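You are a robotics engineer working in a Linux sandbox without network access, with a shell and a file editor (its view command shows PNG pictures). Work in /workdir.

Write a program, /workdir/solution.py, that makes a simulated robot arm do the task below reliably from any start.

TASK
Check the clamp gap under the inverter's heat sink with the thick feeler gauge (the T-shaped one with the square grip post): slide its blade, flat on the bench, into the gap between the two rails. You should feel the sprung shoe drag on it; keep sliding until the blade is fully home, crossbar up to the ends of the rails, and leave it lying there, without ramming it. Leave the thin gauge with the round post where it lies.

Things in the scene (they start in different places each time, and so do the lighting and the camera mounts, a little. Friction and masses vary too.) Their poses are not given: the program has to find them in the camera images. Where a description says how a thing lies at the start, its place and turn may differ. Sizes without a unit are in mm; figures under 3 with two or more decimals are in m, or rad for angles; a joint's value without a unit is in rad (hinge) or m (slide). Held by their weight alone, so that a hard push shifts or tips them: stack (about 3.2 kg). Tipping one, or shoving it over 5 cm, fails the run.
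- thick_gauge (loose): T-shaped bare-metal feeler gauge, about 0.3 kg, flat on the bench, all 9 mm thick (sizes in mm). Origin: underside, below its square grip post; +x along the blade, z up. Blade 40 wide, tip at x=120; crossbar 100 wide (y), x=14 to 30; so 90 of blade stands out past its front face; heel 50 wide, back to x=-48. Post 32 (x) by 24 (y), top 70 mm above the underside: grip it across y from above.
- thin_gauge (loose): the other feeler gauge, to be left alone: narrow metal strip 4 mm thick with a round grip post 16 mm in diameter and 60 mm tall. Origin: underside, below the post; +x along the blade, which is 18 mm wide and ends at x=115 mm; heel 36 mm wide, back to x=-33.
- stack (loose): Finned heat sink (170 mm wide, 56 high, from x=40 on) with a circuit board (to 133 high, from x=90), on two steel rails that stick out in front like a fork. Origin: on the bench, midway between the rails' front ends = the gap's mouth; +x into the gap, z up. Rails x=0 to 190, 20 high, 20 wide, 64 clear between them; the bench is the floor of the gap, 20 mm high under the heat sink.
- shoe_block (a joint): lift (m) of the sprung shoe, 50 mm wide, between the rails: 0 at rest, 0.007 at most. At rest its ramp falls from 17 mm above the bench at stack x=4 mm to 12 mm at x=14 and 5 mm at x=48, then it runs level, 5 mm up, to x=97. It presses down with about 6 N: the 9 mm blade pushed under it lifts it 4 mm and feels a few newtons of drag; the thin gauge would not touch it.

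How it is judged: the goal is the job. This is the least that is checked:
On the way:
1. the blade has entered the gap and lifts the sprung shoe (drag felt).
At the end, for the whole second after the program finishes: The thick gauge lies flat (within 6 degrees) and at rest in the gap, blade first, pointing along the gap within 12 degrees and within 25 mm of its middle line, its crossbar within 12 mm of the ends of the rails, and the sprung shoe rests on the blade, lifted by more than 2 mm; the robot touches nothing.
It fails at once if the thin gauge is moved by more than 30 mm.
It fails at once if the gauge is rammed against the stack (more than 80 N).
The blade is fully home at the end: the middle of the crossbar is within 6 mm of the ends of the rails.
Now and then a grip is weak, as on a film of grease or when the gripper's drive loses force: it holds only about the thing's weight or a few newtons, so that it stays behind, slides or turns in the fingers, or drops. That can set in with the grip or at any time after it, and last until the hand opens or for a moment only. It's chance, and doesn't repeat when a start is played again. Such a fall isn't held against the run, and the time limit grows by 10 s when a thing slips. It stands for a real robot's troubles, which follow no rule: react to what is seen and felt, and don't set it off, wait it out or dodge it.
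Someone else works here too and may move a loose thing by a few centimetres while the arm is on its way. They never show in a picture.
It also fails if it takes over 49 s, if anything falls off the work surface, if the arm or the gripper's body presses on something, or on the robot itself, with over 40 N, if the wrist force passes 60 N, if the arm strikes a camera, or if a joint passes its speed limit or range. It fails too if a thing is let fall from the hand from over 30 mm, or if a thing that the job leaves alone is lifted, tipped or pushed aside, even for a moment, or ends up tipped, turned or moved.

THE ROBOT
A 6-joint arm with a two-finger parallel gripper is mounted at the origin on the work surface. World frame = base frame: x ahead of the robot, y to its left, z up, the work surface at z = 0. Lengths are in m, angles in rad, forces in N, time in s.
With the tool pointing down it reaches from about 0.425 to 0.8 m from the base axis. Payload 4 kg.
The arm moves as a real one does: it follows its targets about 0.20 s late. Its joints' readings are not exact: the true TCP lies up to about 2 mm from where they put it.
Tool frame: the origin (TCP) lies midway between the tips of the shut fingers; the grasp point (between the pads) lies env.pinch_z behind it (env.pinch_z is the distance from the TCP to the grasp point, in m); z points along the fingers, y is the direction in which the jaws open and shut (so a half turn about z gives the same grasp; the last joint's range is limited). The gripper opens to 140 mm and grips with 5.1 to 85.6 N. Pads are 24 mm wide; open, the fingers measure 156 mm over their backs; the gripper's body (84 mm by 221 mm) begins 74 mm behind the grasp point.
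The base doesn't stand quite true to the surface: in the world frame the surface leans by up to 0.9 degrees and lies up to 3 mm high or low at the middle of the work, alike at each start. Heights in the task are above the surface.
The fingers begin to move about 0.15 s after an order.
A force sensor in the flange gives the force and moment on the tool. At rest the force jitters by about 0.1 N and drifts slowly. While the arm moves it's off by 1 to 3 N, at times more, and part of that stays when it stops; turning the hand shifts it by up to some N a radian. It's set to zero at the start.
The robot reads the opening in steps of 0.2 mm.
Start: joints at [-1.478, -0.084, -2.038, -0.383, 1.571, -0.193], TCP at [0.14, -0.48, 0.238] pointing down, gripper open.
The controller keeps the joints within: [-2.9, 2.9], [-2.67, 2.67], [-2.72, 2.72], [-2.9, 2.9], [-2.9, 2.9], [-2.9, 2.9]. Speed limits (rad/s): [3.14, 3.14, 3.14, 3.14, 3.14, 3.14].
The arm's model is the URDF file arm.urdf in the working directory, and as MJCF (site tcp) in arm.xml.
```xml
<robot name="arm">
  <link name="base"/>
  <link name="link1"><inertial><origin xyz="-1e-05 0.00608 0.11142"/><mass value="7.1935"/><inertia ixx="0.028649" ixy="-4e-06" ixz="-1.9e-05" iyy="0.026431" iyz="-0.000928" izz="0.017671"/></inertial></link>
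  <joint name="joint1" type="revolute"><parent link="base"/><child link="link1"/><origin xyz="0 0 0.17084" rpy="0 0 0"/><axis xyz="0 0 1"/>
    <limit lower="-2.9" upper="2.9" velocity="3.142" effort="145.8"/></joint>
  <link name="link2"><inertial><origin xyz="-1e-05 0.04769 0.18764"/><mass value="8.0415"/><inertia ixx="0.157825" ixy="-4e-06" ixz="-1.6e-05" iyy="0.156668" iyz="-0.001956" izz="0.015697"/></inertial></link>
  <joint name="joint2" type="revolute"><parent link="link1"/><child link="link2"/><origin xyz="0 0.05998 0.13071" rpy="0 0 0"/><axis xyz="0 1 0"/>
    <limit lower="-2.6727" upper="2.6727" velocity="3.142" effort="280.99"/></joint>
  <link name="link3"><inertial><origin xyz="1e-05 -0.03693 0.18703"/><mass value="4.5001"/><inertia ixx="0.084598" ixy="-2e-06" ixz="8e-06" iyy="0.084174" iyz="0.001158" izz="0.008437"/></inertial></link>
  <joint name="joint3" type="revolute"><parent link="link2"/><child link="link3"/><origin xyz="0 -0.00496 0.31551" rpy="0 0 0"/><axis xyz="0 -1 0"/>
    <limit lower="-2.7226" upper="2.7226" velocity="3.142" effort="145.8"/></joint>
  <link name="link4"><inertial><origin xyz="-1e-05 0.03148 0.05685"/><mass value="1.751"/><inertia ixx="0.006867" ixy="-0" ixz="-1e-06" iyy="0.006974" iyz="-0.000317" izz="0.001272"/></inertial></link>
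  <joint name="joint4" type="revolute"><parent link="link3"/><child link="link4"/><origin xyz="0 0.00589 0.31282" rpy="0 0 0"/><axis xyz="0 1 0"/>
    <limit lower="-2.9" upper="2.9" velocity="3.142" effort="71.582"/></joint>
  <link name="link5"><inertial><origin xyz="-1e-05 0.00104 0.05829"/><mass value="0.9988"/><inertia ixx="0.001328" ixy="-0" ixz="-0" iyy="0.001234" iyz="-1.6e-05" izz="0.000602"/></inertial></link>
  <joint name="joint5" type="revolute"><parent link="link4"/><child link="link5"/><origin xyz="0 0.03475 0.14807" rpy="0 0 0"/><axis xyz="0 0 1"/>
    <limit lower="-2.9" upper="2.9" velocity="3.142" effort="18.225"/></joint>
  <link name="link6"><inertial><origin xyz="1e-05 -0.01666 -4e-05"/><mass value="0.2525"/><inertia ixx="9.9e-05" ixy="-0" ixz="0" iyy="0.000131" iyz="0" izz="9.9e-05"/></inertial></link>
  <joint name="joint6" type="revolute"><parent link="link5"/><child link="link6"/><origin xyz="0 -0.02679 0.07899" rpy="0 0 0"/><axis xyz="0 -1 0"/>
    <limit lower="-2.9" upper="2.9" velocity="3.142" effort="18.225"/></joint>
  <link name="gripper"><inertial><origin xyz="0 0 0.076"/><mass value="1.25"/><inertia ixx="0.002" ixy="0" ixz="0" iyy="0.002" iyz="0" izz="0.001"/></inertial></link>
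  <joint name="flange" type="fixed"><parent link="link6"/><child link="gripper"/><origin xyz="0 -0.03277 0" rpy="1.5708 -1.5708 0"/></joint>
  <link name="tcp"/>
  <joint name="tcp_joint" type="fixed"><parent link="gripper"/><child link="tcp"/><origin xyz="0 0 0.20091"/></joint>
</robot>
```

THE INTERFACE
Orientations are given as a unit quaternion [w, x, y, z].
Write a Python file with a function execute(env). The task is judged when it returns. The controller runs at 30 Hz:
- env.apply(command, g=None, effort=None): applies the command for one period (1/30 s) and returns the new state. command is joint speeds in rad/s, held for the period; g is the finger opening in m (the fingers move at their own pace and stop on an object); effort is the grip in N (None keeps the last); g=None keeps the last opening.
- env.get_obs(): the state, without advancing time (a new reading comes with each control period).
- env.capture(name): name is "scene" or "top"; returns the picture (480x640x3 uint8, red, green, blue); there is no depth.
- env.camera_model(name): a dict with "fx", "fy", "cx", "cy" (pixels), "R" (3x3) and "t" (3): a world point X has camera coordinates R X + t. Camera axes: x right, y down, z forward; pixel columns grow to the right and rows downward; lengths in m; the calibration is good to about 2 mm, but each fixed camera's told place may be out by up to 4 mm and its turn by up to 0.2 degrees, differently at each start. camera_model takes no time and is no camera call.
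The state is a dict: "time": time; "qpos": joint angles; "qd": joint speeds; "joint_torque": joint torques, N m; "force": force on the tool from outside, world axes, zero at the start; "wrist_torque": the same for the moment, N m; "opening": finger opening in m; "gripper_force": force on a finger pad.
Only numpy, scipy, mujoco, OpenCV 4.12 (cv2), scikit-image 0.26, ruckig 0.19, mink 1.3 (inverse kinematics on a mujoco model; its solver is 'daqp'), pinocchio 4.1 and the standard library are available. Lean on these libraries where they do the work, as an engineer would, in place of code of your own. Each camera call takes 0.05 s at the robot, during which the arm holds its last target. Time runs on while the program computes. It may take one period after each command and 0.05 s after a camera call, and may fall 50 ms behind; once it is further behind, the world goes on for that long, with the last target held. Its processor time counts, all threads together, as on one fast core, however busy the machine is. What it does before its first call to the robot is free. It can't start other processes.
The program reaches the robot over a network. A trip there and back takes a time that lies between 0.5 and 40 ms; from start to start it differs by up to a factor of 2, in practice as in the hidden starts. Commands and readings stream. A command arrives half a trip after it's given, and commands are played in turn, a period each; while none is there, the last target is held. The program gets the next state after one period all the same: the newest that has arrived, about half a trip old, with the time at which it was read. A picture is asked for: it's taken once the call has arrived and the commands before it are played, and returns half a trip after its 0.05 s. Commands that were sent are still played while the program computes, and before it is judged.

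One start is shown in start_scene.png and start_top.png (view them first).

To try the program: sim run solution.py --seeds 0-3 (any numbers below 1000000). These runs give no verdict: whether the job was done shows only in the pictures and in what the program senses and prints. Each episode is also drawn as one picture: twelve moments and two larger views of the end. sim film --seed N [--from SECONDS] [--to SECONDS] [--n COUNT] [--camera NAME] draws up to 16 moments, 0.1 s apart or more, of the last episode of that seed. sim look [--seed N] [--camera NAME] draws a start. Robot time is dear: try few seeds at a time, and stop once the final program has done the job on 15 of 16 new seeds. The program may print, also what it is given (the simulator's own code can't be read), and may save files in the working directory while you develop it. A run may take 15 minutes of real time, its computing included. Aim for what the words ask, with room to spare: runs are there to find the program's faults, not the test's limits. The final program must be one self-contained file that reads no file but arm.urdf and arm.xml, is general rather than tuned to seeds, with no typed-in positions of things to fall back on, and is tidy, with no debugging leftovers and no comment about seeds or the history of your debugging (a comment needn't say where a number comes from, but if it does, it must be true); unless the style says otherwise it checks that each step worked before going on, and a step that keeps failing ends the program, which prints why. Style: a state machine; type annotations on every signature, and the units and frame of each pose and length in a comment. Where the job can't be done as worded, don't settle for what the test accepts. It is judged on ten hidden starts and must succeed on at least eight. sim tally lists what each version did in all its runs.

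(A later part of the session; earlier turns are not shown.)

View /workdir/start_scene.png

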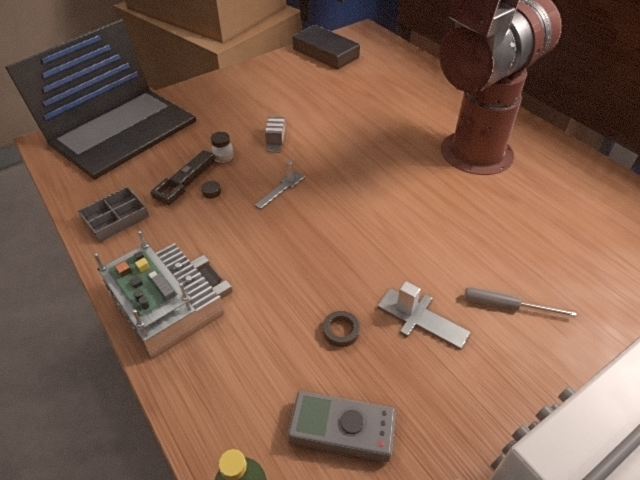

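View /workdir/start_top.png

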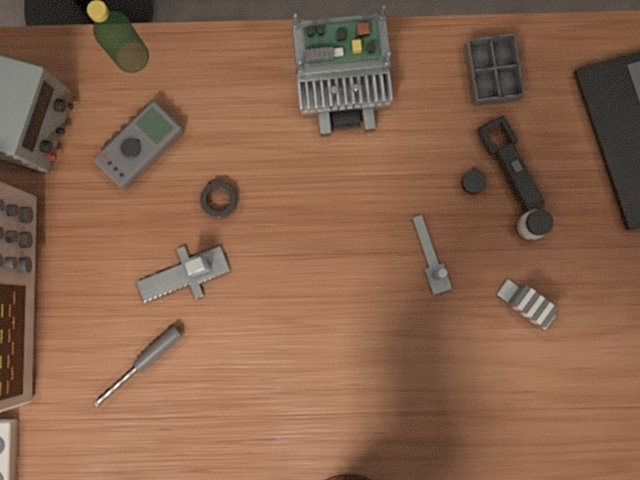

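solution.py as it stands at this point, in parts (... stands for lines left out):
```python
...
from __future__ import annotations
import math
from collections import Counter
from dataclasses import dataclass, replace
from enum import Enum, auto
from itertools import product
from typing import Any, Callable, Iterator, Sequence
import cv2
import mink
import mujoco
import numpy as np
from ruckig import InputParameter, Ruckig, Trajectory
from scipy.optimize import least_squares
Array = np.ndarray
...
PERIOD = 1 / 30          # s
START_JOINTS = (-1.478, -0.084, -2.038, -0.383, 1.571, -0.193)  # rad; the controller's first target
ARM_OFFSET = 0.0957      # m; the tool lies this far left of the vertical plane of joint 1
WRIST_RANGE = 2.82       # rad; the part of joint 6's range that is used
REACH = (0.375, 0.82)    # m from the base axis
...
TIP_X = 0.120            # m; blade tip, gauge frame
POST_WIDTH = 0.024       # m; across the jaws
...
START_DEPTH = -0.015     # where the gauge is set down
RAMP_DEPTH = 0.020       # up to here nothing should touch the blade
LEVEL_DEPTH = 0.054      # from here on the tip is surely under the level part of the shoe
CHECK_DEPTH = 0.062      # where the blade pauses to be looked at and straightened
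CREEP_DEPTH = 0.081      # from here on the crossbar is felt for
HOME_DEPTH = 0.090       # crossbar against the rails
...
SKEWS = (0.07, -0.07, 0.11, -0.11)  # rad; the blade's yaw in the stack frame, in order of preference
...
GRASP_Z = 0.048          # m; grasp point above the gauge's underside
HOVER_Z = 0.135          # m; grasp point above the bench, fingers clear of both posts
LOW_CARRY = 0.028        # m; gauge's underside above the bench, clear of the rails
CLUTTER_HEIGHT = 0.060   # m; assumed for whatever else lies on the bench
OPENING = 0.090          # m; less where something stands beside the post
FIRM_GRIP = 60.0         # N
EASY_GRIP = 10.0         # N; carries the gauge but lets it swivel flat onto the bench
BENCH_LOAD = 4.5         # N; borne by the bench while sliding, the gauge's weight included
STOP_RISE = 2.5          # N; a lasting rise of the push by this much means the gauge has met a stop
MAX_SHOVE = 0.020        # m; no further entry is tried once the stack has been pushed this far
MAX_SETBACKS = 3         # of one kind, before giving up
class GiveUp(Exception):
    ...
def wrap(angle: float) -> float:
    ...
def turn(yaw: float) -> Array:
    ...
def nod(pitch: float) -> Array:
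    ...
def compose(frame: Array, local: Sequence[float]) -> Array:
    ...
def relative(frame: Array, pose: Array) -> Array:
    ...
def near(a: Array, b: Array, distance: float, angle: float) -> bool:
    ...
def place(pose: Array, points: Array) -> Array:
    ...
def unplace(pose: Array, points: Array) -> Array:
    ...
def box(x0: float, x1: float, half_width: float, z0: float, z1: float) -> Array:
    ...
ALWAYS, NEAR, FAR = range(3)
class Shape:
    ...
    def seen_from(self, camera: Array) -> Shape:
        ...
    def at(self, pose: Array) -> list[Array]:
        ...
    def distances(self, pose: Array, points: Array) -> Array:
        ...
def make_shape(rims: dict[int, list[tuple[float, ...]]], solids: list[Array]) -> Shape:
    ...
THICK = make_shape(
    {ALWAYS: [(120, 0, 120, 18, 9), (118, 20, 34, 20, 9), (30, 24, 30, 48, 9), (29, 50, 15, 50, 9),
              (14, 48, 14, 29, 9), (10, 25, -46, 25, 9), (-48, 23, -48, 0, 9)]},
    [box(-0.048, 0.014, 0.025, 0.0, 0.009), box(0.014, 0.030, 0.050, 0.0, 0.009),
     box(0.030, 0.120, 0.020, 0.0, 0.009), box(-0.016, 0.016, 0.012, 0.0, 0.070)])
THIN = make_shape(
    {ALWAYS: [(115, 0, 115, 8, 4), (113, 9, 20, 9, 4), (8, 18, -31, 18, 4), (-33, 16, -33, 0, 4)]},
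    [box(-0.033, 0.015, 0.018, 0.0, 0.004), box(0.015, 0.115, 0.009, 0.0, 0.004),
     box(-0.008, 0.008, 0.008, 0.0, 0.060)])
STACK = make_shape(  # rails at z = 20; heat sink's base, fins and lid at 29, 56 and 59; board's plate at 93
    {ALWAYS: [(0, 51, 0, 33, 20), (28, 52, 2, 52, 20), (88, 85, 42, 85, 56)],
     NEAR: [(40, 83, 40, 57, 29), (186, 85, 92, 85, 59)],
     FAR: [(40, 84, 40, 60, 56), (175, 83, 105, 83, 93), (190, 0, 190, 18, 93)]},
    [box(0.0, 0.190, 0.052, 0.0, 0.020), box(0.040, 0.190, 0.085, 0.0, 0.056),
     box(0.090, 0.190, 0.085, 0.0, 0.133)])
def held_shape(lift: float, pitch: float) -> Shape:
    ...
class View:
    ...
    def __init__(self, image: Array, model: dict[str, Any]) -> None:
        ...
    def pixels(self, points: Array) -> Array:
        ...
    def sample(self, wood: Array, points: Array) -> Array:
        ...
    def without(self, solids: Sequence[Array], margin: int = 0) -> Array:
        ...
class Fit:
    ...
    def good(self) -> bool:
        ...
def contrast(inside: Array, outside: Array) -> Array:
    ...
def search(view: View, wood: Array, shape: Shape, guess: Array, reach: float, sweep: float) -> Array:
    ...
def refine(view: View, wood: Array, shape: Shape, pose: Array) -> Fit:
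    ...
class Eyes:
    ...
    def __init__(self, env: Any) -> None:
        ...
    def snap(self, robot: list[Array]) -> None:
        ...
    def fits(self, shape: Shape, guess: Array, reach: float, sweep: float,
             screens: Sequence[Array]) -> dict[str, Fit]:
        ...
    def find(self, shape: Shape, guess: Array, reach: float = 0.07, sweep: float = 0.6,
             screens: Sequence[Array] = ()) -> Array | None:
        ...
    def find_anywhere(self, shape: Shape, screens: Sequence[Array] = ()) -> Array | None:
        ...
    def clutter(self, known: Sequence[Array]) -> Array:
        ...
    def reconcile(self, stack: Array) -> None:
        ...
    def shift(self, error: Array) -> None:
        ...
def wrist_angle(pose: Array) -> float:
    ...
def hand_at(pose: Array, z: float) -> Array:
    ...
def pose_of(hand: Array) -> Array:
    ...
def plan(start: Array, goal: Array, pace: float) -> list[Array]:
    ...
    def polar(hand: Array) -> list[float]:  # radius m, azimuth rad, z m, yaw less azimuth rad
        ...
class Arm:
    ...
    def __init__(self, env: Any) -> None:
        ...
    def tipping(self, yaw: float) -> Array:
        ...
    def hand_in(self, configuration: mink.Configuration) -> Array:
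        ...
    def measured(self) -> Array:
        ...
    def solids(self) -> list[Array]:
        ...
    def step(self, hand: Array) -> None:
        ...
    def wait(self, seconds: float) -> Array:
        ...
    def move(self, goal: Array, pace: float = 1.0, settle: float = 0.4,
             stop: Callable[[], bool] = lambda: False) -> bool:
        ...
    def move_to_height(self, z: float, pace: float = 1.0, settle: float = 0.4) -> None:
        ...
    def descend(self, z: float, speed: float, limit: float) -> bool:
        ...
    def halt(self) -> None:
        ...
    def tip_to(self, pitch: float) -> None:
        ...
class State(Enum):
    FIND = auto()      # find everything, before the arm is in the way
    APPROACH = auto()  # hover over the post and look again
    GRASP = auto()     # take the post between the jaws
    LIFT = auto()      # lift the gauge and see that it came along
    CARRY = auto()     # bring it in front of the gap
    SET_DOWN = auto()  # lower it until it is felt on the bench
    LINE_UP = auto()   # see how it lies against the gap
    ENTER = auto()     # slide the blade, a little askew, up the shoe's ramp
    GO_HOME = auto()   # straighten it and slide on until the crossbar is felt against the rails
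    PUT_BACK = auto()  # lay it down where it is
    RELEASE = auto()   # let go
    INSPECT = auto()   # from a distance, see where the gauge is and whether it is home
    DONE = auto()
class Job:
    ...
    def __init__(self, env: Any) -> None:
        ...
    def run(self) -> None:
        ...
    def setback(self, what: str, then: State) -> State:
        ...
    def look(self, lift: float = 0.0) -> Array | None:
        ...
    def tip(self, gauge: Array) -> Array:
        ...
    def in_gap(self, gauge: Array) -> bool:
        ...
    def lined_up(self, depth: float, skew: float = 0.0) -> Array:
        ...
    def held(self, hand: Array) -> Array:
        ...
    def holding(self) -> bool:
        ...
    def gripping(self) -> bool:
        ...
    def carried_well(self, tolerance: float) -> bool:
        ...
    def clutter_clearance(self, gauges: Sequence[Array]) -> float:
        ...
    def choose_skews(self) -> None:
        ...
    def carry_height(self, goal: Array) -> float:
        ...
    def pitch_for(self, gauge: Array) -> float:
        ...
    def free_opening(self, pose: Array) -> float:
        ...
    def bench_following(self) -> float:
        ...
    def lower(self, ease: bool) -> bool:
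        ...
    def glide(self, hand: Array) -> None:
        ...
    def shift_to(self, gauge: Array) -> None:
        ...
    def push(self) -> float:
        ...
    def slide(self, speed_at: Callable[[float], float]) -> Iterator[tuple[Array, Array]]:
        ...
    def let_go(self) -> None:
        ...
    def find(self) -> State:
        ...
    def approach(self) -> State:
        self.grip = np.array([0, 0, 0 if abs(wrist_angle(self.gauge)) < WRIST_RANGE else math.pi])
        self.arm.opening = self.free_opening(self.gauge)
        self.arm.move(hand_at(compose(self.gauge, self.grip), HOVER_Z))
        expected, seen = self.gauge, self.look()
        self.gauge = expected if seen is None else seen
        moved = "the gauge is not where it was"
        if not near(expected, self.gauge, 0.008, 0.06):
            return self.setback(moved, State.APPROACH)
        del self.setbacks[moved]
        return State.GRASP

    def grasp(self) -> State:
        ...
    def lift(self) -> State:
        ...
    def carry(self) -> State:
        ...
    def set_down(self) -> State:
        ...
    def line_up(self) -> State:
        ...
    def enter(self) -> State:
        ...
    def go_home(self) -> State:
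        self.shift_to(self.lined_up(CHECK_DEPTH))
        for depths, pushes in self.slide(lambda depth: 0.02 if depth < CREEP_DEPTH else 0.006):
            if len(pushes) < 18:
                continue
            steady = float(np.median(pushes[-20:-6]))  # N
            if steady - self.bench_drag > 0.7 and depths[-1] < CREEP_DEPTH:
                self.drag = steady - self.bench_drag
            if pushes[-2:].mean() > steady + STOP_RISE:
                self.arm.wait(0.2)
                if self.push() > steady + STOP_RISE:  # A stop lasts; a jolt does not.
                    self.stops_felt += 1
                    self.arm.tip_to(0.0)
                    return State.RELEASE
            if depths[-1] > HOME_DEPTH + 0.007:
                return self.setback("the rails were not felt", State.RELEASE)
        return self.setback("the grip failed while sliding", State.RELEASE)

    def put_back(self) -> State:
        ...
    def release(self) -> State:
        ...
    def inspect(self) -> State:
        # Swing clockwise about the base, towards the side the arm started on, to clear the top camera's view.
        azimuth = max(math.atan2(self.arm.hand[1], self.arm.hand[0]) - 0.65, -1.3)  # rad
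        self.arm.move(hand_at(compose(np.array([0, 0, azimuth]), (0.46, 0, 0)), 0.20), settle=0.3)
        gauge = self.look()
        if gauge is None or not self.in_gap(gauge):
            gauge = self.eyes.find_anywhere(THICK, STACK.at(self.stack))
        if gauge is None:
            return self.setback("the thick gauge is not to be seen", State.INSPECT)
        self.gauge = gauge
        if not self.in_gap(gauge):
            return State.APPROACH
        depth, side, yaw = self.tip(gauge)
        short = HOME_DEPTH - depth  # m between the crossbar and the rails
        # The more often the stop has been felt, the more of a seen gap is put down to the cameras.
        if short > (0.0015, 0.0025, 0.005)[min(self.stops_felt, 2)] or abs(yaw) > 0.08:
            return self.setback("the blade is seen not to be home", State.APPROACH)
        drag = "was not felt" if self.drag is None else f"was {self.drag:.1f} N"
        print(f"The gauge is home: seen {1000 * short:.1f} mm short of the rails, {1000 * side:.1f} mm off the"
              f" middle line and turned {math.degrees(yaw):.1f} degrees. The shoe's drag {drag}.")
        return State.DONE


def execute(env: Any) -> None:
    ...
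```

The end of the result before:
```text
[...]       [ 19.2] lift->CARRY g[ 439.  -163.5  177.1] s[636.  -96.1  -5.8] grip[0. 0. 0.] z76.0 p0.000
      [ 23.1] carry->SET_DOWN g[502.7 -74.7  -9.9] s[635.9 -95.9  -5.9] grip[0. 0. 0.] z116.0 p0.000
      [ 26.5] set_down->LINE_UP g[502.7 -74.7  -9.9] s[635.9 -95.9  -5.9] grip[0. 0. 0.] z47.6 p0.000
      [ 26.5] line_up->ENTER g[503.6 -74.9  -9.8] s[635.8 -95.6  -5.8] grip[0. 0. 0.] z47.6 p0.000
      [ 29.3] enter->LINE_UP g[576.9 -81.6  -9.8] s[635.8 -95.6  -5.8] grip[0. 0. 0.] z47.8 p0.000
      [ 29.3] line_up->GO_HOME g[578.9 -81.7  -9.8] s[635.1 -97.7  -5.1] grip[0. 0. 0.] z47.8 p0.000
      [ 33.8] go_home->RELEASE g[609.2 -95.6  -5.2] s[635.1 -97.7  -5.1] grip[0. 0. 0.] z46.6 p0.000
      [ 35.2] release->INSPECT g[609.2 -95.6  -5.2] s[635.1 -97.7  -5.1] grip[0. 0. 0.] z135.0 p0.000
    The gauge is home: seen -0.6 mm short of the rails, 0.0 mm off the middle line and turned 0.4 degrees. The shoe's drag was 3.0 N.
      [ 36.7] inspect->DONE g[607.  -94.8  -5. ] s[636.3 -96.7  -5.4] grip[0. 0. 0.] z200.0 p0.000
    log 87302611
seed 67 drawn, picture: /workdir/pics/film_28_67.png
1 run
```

```bash
cd /workdir; sed -i 's/self.grip = np.array(\[0, 0, 0 if abs/self.grip = np.array([0.0, 0.0, 0.0 if abs/' solution.py
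cat > dev/fault.py <<'E'

# dev only: loosen the jaws for a while, some ticks into a state
F=dict(on=False,n=0,done=False,left=0)
_o=getattr(Job,FSTATE)
def _w(self):
    if not F['done']: F['on']=True
    return _o(self)
setattr(Job,FSTATE,_w)
_ap=_Env.apply
def _apply(s,c,g=None,effort=None):
    if F['on']:
        F['n']+=1
        if F['n']==FTICK: F.update(on=False,done=True,left=FLEN); print('   FAULT')
    if F['left']>0:
        F['left']-=1
        if g>0.03: F['left']=0
        else:
            o=dict(_ap(s,c,g=0.0255,effort=effort)); o['gripper_force']=60.; return o
    o=_ap(s,c,g=g,effort=effort)
    if F['done'] and g==0 and o['opening']>.02: o=dict(o,gripper_force=60.)
    return o
_Env.apply=_apply
E
f(){ (cat solution.py dev/log.py; echo "VERB=0;FSTATE='$2';FTICK=$3;FLEN=$4"; cat dev/hooks.py dev/fault.py) > dev/run.py; sim run dev/run.py --seeds $1; }
f 2 carry 50 14; f 5 enter 35 999; f 8 go_home 45 12
```

```text
seed 2: ran (37.31 s, 2.83 s of it while the program computed)
  peaks (forces smoothed over 0.04 s; joint_speed as a share of its limit): {'wrist_N': 9.87, 'joint_speed': 0.69}; upsets: ['thick_gauge was moved 19 mm at 2.6 s']
  printed:
      [  0.0] find->APPROACH g[ 477.3 -209.7 -135.5] s[ 645.  -100.7  -11.3] grip[0. 0. 0.] z250.0 p0.000
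    3.3 s: the gauge is not where it was
      [  3.3] approach->APPROACH g[ 494.7 -218.8 -135.2] s[ 644.6 -100.4  -11.3] grip[0. 0. 0.] z135.0 p0.000
      [  4.5] approach->GRASP g[ 494.7 -218.8 -135.3] s[ 644.6 -100.3  -11.3] grip[0. 0. 0.] z135.0 p0.000
      [  7.7] grasp->LIFT g[ 494.7 -218.8 -135.3] s[ 644.6 -100.3  -11.3] grip[0. 0. 0.] z48.0 p0.000
      [  8.7] lift->CARRY g[ 494.4 -218.9 -135.3] s[ 644.6 -100.3  -11.3] grip[0. 0. 0.] z76.0 p0.000
       FAULT
    11.4 s: the gauge fell from the hand
      [ 11.4] carry->RELEASE g[ 512.1 -107.4  -22.7] s[ 644.6 -100.3  -11.3] grip[0. 0. 0.] z116.0 p0.000
      [ 12.4] release->INSPECT g[ 512.1 -107.4  -22.7] s[ 644.6 -100.3  -11.3] grip[0. 0. 0.] z135.0 p0.000
      [ 14.0] inspect->APPROACH g[ 504.9 -151.4  -65.9] s[ 644.6 -100.1  -11.4] grip[0. 0. 0.] z200.0 p0.000
      [ 16.0] approach->GRASP g[ 505.4 -151.9  -65.9] s[644.7 -99.8 -11.3] grip[0. 0. 0.] z135.0 p0.000
      [ 19.2] grasp->LIFT g[ 505.4 -151.9  -65.9] s[644.7 -99.8 -11.3] grip[0. 0. 0.] z48.0 p0.000
      [ 20.2] lift->CARRY g[ 505.2 -152.1  -66. ] s[ 644.7 -100.   -11.3] grip[0. 0. 0.] z76.0 p0.000
      [ 22.9] carry->SET_DOWN g[510.9 -82.6  -7.4] s[644.4 -99.9 -11.4] grip[0. 0. 0.] z116.0 p0.000
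      [ 26.2] set_down->LINE_UP g[510.9 -82.6  -7.4] s[644.4 -99.9 -11.4] grip[0. 0. 0.] z48.1 p0.000
      [ 26.2] line_up->ENTER g[514.2 -83.   -7.3] s[ 644.1 -104.   -11.3] grip[-2.5  0.   0. ] z48.1 p0.000
      [ 29.0] enter->LINE_UP g[ 583.1 -100.7   -7.4] s[ 644.1 -104.   -11.3] grip[-2.5  0.   0. ] z48.4 p0.000
      [ 29.0] line_up->GO_HOME g[ 585.2 -101.    -7.4] s[ 644.4 -103.9  -11.2] grip[-2.5  0.   0. ] z48.4 p0.000
      [ 32.9] go_home->RELEASE g[615.  -98.2 -11.3] s[ 644.4 -103.9  -11.2] grip[-2.5  0.   0. ] z47.5 p0.000
      [ 34.2] release->INSPECT g[615.  -98.2 -11.3] s[ 644.4 -103.9  -11.2] grip[-2.5  0.   0. ] z135.0 p0.000
    The gauge is home: seen -1.3 mm short of the rails, 0.8 mm off the middle line and turned -0.1 degrees. The shoe's drag was 3.2 N.
      [ 35.7] inspect->DONE g[617.  -98.  -11.5] s[ 644.9 -104.7  -11.4] grip[-2.5  0.   0. ] z200.0 p0.000
    log 01c4387a
seed 2 drawn, picture: /workdir/pics/film_29_2.png
1 run
seed 5: ran (38.33 s, 2.41 s of it while the program computed)
  peaks (forces smoothed over 0.04 s; joint_speed as a share of its limit): {'wrist_N': 8.59, 'joint_speed': 0.48}
  printed:
      [  0.0] find->APPROACH g[492.3 140.2  83.3] s[623.4  -0.4  -5.9] grip[0. 0. 0.] z250.0 p0.000
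      [  3.8] approach->GRASP g[491.2 139.8  83.2] s[623.3  -0.4  -5.9] grip[0. 0. 0.] z135.0 p0.000
      [  7.0] grasp->LIFT g[491.2 139.8  83.2] s[623.3  -0.4  -5.9] grip[0. 0. 0.] z48.0 p0.000
      [  8.0] lift->CARRY g[491.1 139.4  83.1] s[623.2  -0.3  -5.9] grip[0. 0. 0.] z76.0 p0.000
      [ 10.2] carry->SET_DOWN g[488.5   5.5  -1.9] s[623.1  -0.3  -5.9] grip[0. 0. 0.] z76.0 p0.000
      [ 12.5] set_down->LINE_UP g[488.5   5.5  -1.9] s[623.1  -0.3  -5.9] grip[0. 0. 0.] z49.8 p0.000
      [ 12.5] line_up->ENTER g[487.8   4.5  -2. ] s[623.2   1.2  -5.9] grip[1.2 0.  0. ] z49.8 p0.000
       FAULT
      [ 15.3] enter->LINE_UP g[562.3  -1.5  -1.9] s[623.2   1.2  -5.9] grip[1.2 0.  0. ] z49.0 p0.000
      [ 15.3] line_up->GO_HOME g[565.2  -1.7  -1.9] s[623.1   1.2  -5.7] grip[1.2 0.  0. ] z49.0 p0.000
    20.1 s: the rails were not felt
      [ 20.1] go_home->RELEASE g[600.2   3.2  -5.8] s[623.1   1.2  -5.7] grip[1.2 0.  0. ] z47.3 p0.000
      [ 21.4] release->INSPECT g[600.2   3.2  -5.8] s[623.1   1.2  -5.7] grip[1.2 0.  0. ] z135.0 p0.000
    22.9 s: the blade is seen not to be home
      [ 22.9] inspect->APPROACH g[520.3   3.1  -2.2] s[623.1   1.   -5.9] grip[1.2 0.  0. ] z200.0 p0.000
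      [ 24.8] approach->GRASP g[519.2   2.5  -2.1] s[623.    1.3  -5.7] grip[0. 0. 0.] z135.0 p0.000
      [ 28.0] grasp->LINE_UP g[519.2   2.5  -2.1] s[623.    1.3  -5.7] grip[0. 0. 0.] z48.0 p0.000
    28.0 s: the blade is not under the shoe
      [ 28.0] line_up->ENTER g[519.5   2.   -2.2] s[622.9   1.1  -5.9] grip[-0.1  0.   0. ] z48.0 p0.000
      [ 30.1] enter->LINE_UP g[561.7  -1.2  -1.9] s[622.9   1.1  -5.9] grip[-0.1  0.   0. ] z48.9 p0.000
      [ 30.1] line_up->GO_HOME g[564.5  -1.5  -1.9] s[623.1   0.5  -5.8] grip[-0.6  0.   0. ] z48.9 p0.000
      [ 33.9] go_home->RELEASE g[592.5   3.4  -5.8] s[623.1   0.5  -5.8] grip[-0.6  0.   0. ] z47.9 p0.000
      [ 35.2] release->INSPECT g[592.5   3.4  -5.8] s[623.1   0.5  -5.8] grip[-0.6  0.   0. ] z135.0 p0.000
    The gauge is home: seen -0.3 mm short of the rails, 1.0 mm off the middle line and turned 0.2 degrees. The shoe's drag was 2.8 N.
      [ 36.8] inspect->DONE g[594.7   3.6  -5.6] s[624.2  -0.   -5.7] grip[-0.6  0.   0. ] z200.0 p0.000
    log ec7cf50b
seed 5 drawn, picture: /workdir/pics/film_30_5.png
1 run
seed 8: stopped at 49.00 s: out of time (49.0 s, 2.91 s of it while the program computed)
  peaks (forces smoothed over 0.04 s; joint_speed as a share of its limit): {'wrist_N': 7.34, 'joint_speed': 0.51}; upsets: ['thick_gauge was moved 16 mm at 3.2 s']
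  printed:
      [  0.0] find->APPROACH g[530.2 184.  165. ] s[711.7  21.9   8.2] grip[0. 0. 0.] z250.0 p0.000
    4.0 s: the gauge is not where it was
      [  4.0] approach->APPROACH g[538.9 197.1 165.1] s[711.7  21.9   8.3] grip[0. 0. 0.] z135.0 p0.000
      [  5.0] approach->GRASP g[539.1 197.4 165. ] s[711.7  21.9   8.2] grip[0. 0. 0.] z135.0 p0.000
      [  8.3] grasp->LIFT g[539.1 197.4 165. ] s[711.7  21.9   8.2] grip[0. 0. 0.] z48.0 p0.000
      [  9.3] lift->CARRY g[539.  197.1 165. ] s[711.7  21.9   8.3] grip[0. 0. 0.] z76.0 p0.000
      [ 12.1] carry->SET_DOWN g[579.7  -5.6  12.3] s[711.7  21.8   8.3] grip[0. 0. 0.] z76.0 p0.000
      [ 14.5] set_down->LINE_UP g[579.7  -5.6  12.3] s[711.7  21.8   8.3] grip[0. 0. 0.] z49.4 p0.000
      [ 14.5] line_up->ENTER g[580.   -6.8  12.2] s[711.5  23.    8.3] grip[0.6 0.  0. ] z49.4 p0.000
      [ 17.3] enter->LINE_UP g[652.8   5.7  12.3] s[711.5  23.    8.3] grip[0.6 0.  0. ] z49.2 p0.000
      [ 17.3] line_up->GO_HOME g[654.9   6.   12.3] s[712.   23.    8.5] grip[0.7 0.  0. ] z49.2 p0.000
       FAULT
      [ 19.8] go_home->RELEASE g[674.5  17.    8.4] s[712.   23.    8.5] grip[0.7 0.  0. ] z47.6 p0.000
      [ 21.2] release->INSPECT g[674.5  17.    8.4] s[712.   23.    8.5] grip[0.7 0.  0. ] z135.0 p0.000
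    22.7 s: the blade is seen not to be home
      [ 22.7] inspect->APPROACH g[670.6  16.2   8. ] s[711.6  23.1   8.3] grip[0.7 0.  0. ] z200.0 p0.000
      [ 24.6] approach->GRASP g[669.5  16.4   7.9] s[711.7  23.1   8.5] grip[0. 0. 0.] z135.0 p0.000
      [ 27.8] grasp->LINE_UP g[669.5  16.4   7.9] s[711.7  23.1   8.5] grip[0. 0. 0.] z48.0 p0.000
      [ 27.8] line_up->GO_HOME g[669.6  16.1   7.9] s[711.9  22.9   8.5] grip[0. 0. 0.] z48.0 p0.000
      [ 29.5] go_home->RELEASE g[661.8  14.2   8.4] s[711.9  22.9   8.5] grip[0. 0. 0.] z48.0 p0.000
      [ 30.8] release->INSPECT g[661.8  14.2   8.4] s[711.9  22.9   8.5] grip[0. 0. 0.] z135.0 p0.000
    32.4 s: the blade is seen not to be home
      [ 32.4] inspect->APPROACH g[666.4  15.2   8.3] s[711.4  23.    8.4] grip[0. 0. 0.] z200.0 p0.000
      [ 34.2] approach->GRASP g[665.8  15.5   8.2] s[711.4  22.9   8.5] grip[0. 0. 0.] z135.0 p0.000
      [ 37.4] grasp->LINE_UP g[665.8  15.5   8.2] s[711.4  22.9   8.5] grip[0. 0. 0.] z48.0 p0.000
      [ 37.4] line_up->GO_HOME g[666.3  15.3   8.1] s[711.7  23.3   8.5] grip[-0.4  0.   0. ] z48.0 p0.000
      [ 39.1] go_home->RELEASE g[661.7  14.6   8.4] s[711.7  23.3   8.5] grip[-0.4  0.   0. ] z48.0 p0.000
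      [ 40.4] release->INSPECT g[661.7  14.6   8.4] s[711.7  23.3   8.5] grip[-0.4  0.   0. ] z135.0 p0.000
    41.9 s: the blade is seen not to be home
      [ 41.9] inspect->APPROACH g[665.4  15.8   8.5] s[711.4  23.2   8.4] grip[-0.4  0.   0. ] z200.0 p0.000
      [ 43.8] approach->GRASP g[664.9  15.9   8.5] s[711.3  23.1   8.5] grip[0. 0. 0.] z135.0 p0.000
      [ 47.0] grasp->LINE_UP g[664.9  15.9   8.5] s[711.3  23.1   8.5] grip[0. 0. 0.] z48.0 p0.000
      [ 47.0] line_up->GO_HOME g[665.4  15.6   8.5] s[711.7  23.6   8.4] grip[-0.5  0.   0. ] z48.0 p0.000
      [ 48.6] go_home->RELEASE g[661.5  15.    8.3] s[711.7  23.6   8.4] grip[-0.5  0.   0. ] z48.1 p0.000
seed 8 drawn, picture: /workdir/pics/film_31_8.png
1 run
```

```bash
cd /workdir; python - <<'E'
s=open('solution.py').read()
def rep(a,b):
    global s
    assert s.count(a)==1,(s.count(a),a); s=s.replace(a,b)
rep('''        self.shift_to(self.lined_up(CHECK_DEPTH))
''','''        self.shift_to(self.lined_up(CHECK_DEPTH))
        self.arm.wait(0.25)
''')
rep('''            if len(pushes) < 18:
                continue
            steady = float(np.median(pushes[-20:-6]))  # N
''','''            # The drag takes the first few millimetres to build up.
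            earlier = pushes[:-5][depths[:-5] > depths[0] + 0.004]
            if len(earlier) < 5:
                continue
            steady = float(np.median(earlier[-14:]))  # N
''')
rep('''        # The more often the stop''','''        if short > 0.007:  # Whatever stop was felt, it was not the rails.
            self.stops_felt = 0
        # The more often the stop''')
open('solution.py','w').write(s)
E
f(){ (cat solution.py dev/log.py; echo "VERB=0;FSTATE='$2';FTICK=$3;FLEN=$4"; cat dev/hooks.py dev/fault.py) > dev/run.py; sim run dev/run.py --seeds $1; }
f 8 go_home 52 12 | tail -16; sim run solution.py --seeds 1000-1003
```

```text
      [ 28.0] line_up->GO_HOME g[668.9  15.9   8. ] s[711.9  23.    8.4] grip[0. 0. 0.] z48.0 p0.000
    33.0 s: the rails were not felt
      [ 33.0] go_home->RELEASE g[689.4  19.3   8.4] s[711.9  23.    8.4] grip[0. 0. 0.] z46.1 p0.000
      [ 34.3] release->INSPECT g[689.4  19.3   8.4] s[711.9  23.    8.4] grip[0. 0. 0.] z135.0 p0.000
    35.9 s: the blade is seen not to be home
      [ 35.9] inspect->APPROACH g[669.8  16.3   7.7] s[711.7  22.9   8.3] grip[0. 0. 0.] z200.0 p0.000
      [ 37.7] approach->GRASP g[669.   16.5   7.8] s[711.6  22.9   8.5] grip[0. 0. 0.] z135.0 p0.000
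      [ 40.9] grasp->LINE_UP g[669.   16.5   7.8] s[711.6  22.9   8.5] grip[0. 0. 0.] z48.0 p0.000
      [ 40.9] line_up->GO_HOME g[669.   16.2   7.8] s[711.9  22.8   8.5] grip[0. 0. 0.] z48.0 p0.000
      [ 44.8] go_home->RELEASE g[681.4  17.9   8.4] s[711.9  22.8   8.5] grip[0. 0. 0.] z47.8 p0.000
      [ 46.2] release->INSPECT g[681.4  17.9   8.4] s[711.9  22.8   8.5] grip[0. 0. 0.] z135.0 p0.000
    The gauge is home: seen 0.4 mm short of the rails, -0.5 mm off the middle line and turned 0.1 degrees. The shoe's drag was 2.9 N.
      [ 47.7] inspect->DONE g[683.2  17.8   8.4] s[713.1  22.9   8.4] grip[0. 0. 0.] z200.0 p0.000
    log d6421fb6
seed 8 drawn, picture: /workdir/pics/film_32_8.png
1 run
seed 1000: ran (26.12 s, 2.13 s of it while the program computed)
  peaks (forces smoothed over 0.04 s; joint_speed as a share of its limit): {'wrist_N': 16.55, 'joint_speed': 0.69}; upsets: ['thick_gauge was moved 30 mm at 2.2 s']
  printed:
    3.5 s: the gauge is not where it was
    The gauge is home: seen 0.7 mm short of the rails, -3.1 mm off the middle line and turned -0.2 degrees. The shoe's drag was 1.7 N.
seed 1001: ran (25.04 s, 2.15 s of it while the program computed)
  peaks (forces smoothed over 0.04 s; joint_speed as a share of its limit): {'wrist_N': 9.46, 'joint_speed': 0.69}; upsets: ['thick_gauge was moved 31 mm at 2.6 s']
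  printed:
    3.5 s: the gauge is not where it was
    The gauge is home: seen 0.4 mm short of the rails, 0.2 mm off the middle line and turned 0.3 degrees. The shoe's drag was 2.9 N.
seed 1002: ran (25.38 s, 2.1 s of it while the program computed)
  peaks (forces smoothed over 0.04 s; joint_speed as a share of its limit): {'wrist_N': 9.86, 'joint_speed': 0.59}
  printed:
    The gauge is home: seen -0.6 mm short of the rails, 1.2 mm off the middle line and turned 0.4 degrees. The shoe's drag was 3.4 N.
seed 1003: ran (34.57 s, 2.41 s of it while the program computed)
  peaks (forces smoothed over 0.04 s; joint_speed as a share of its limit): {'wrist_N': 13.01, 'joint_speed': 0.46}; upsets: ['thick_gauge was moved 34 mm at 2.3 s']
  printed:
    3.3 s: the gauge is not where it was
    15.5 s: the grip failed while sliding
    18.4 s: the blade is seen not to be home
    23.5 s: the blade is not under the shoe
    The gauge is home: seen -0.2 mm short of the rails, 0.2 mm off the middle line and turned -0.1 degrees. The shoe's drag was 4.0 N.
seed 1000 drawn, picture: /workdir/pics/film_36_1000.png
seed 1001 drawn, picture: /workdir/pics/film_36_1001.png
seed 1002 drawn, picture: /workdir/pics/film_36_1002.png
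seed 1003 drawn, picture: /workdir/pics/film_36_1003.png
4 run
```

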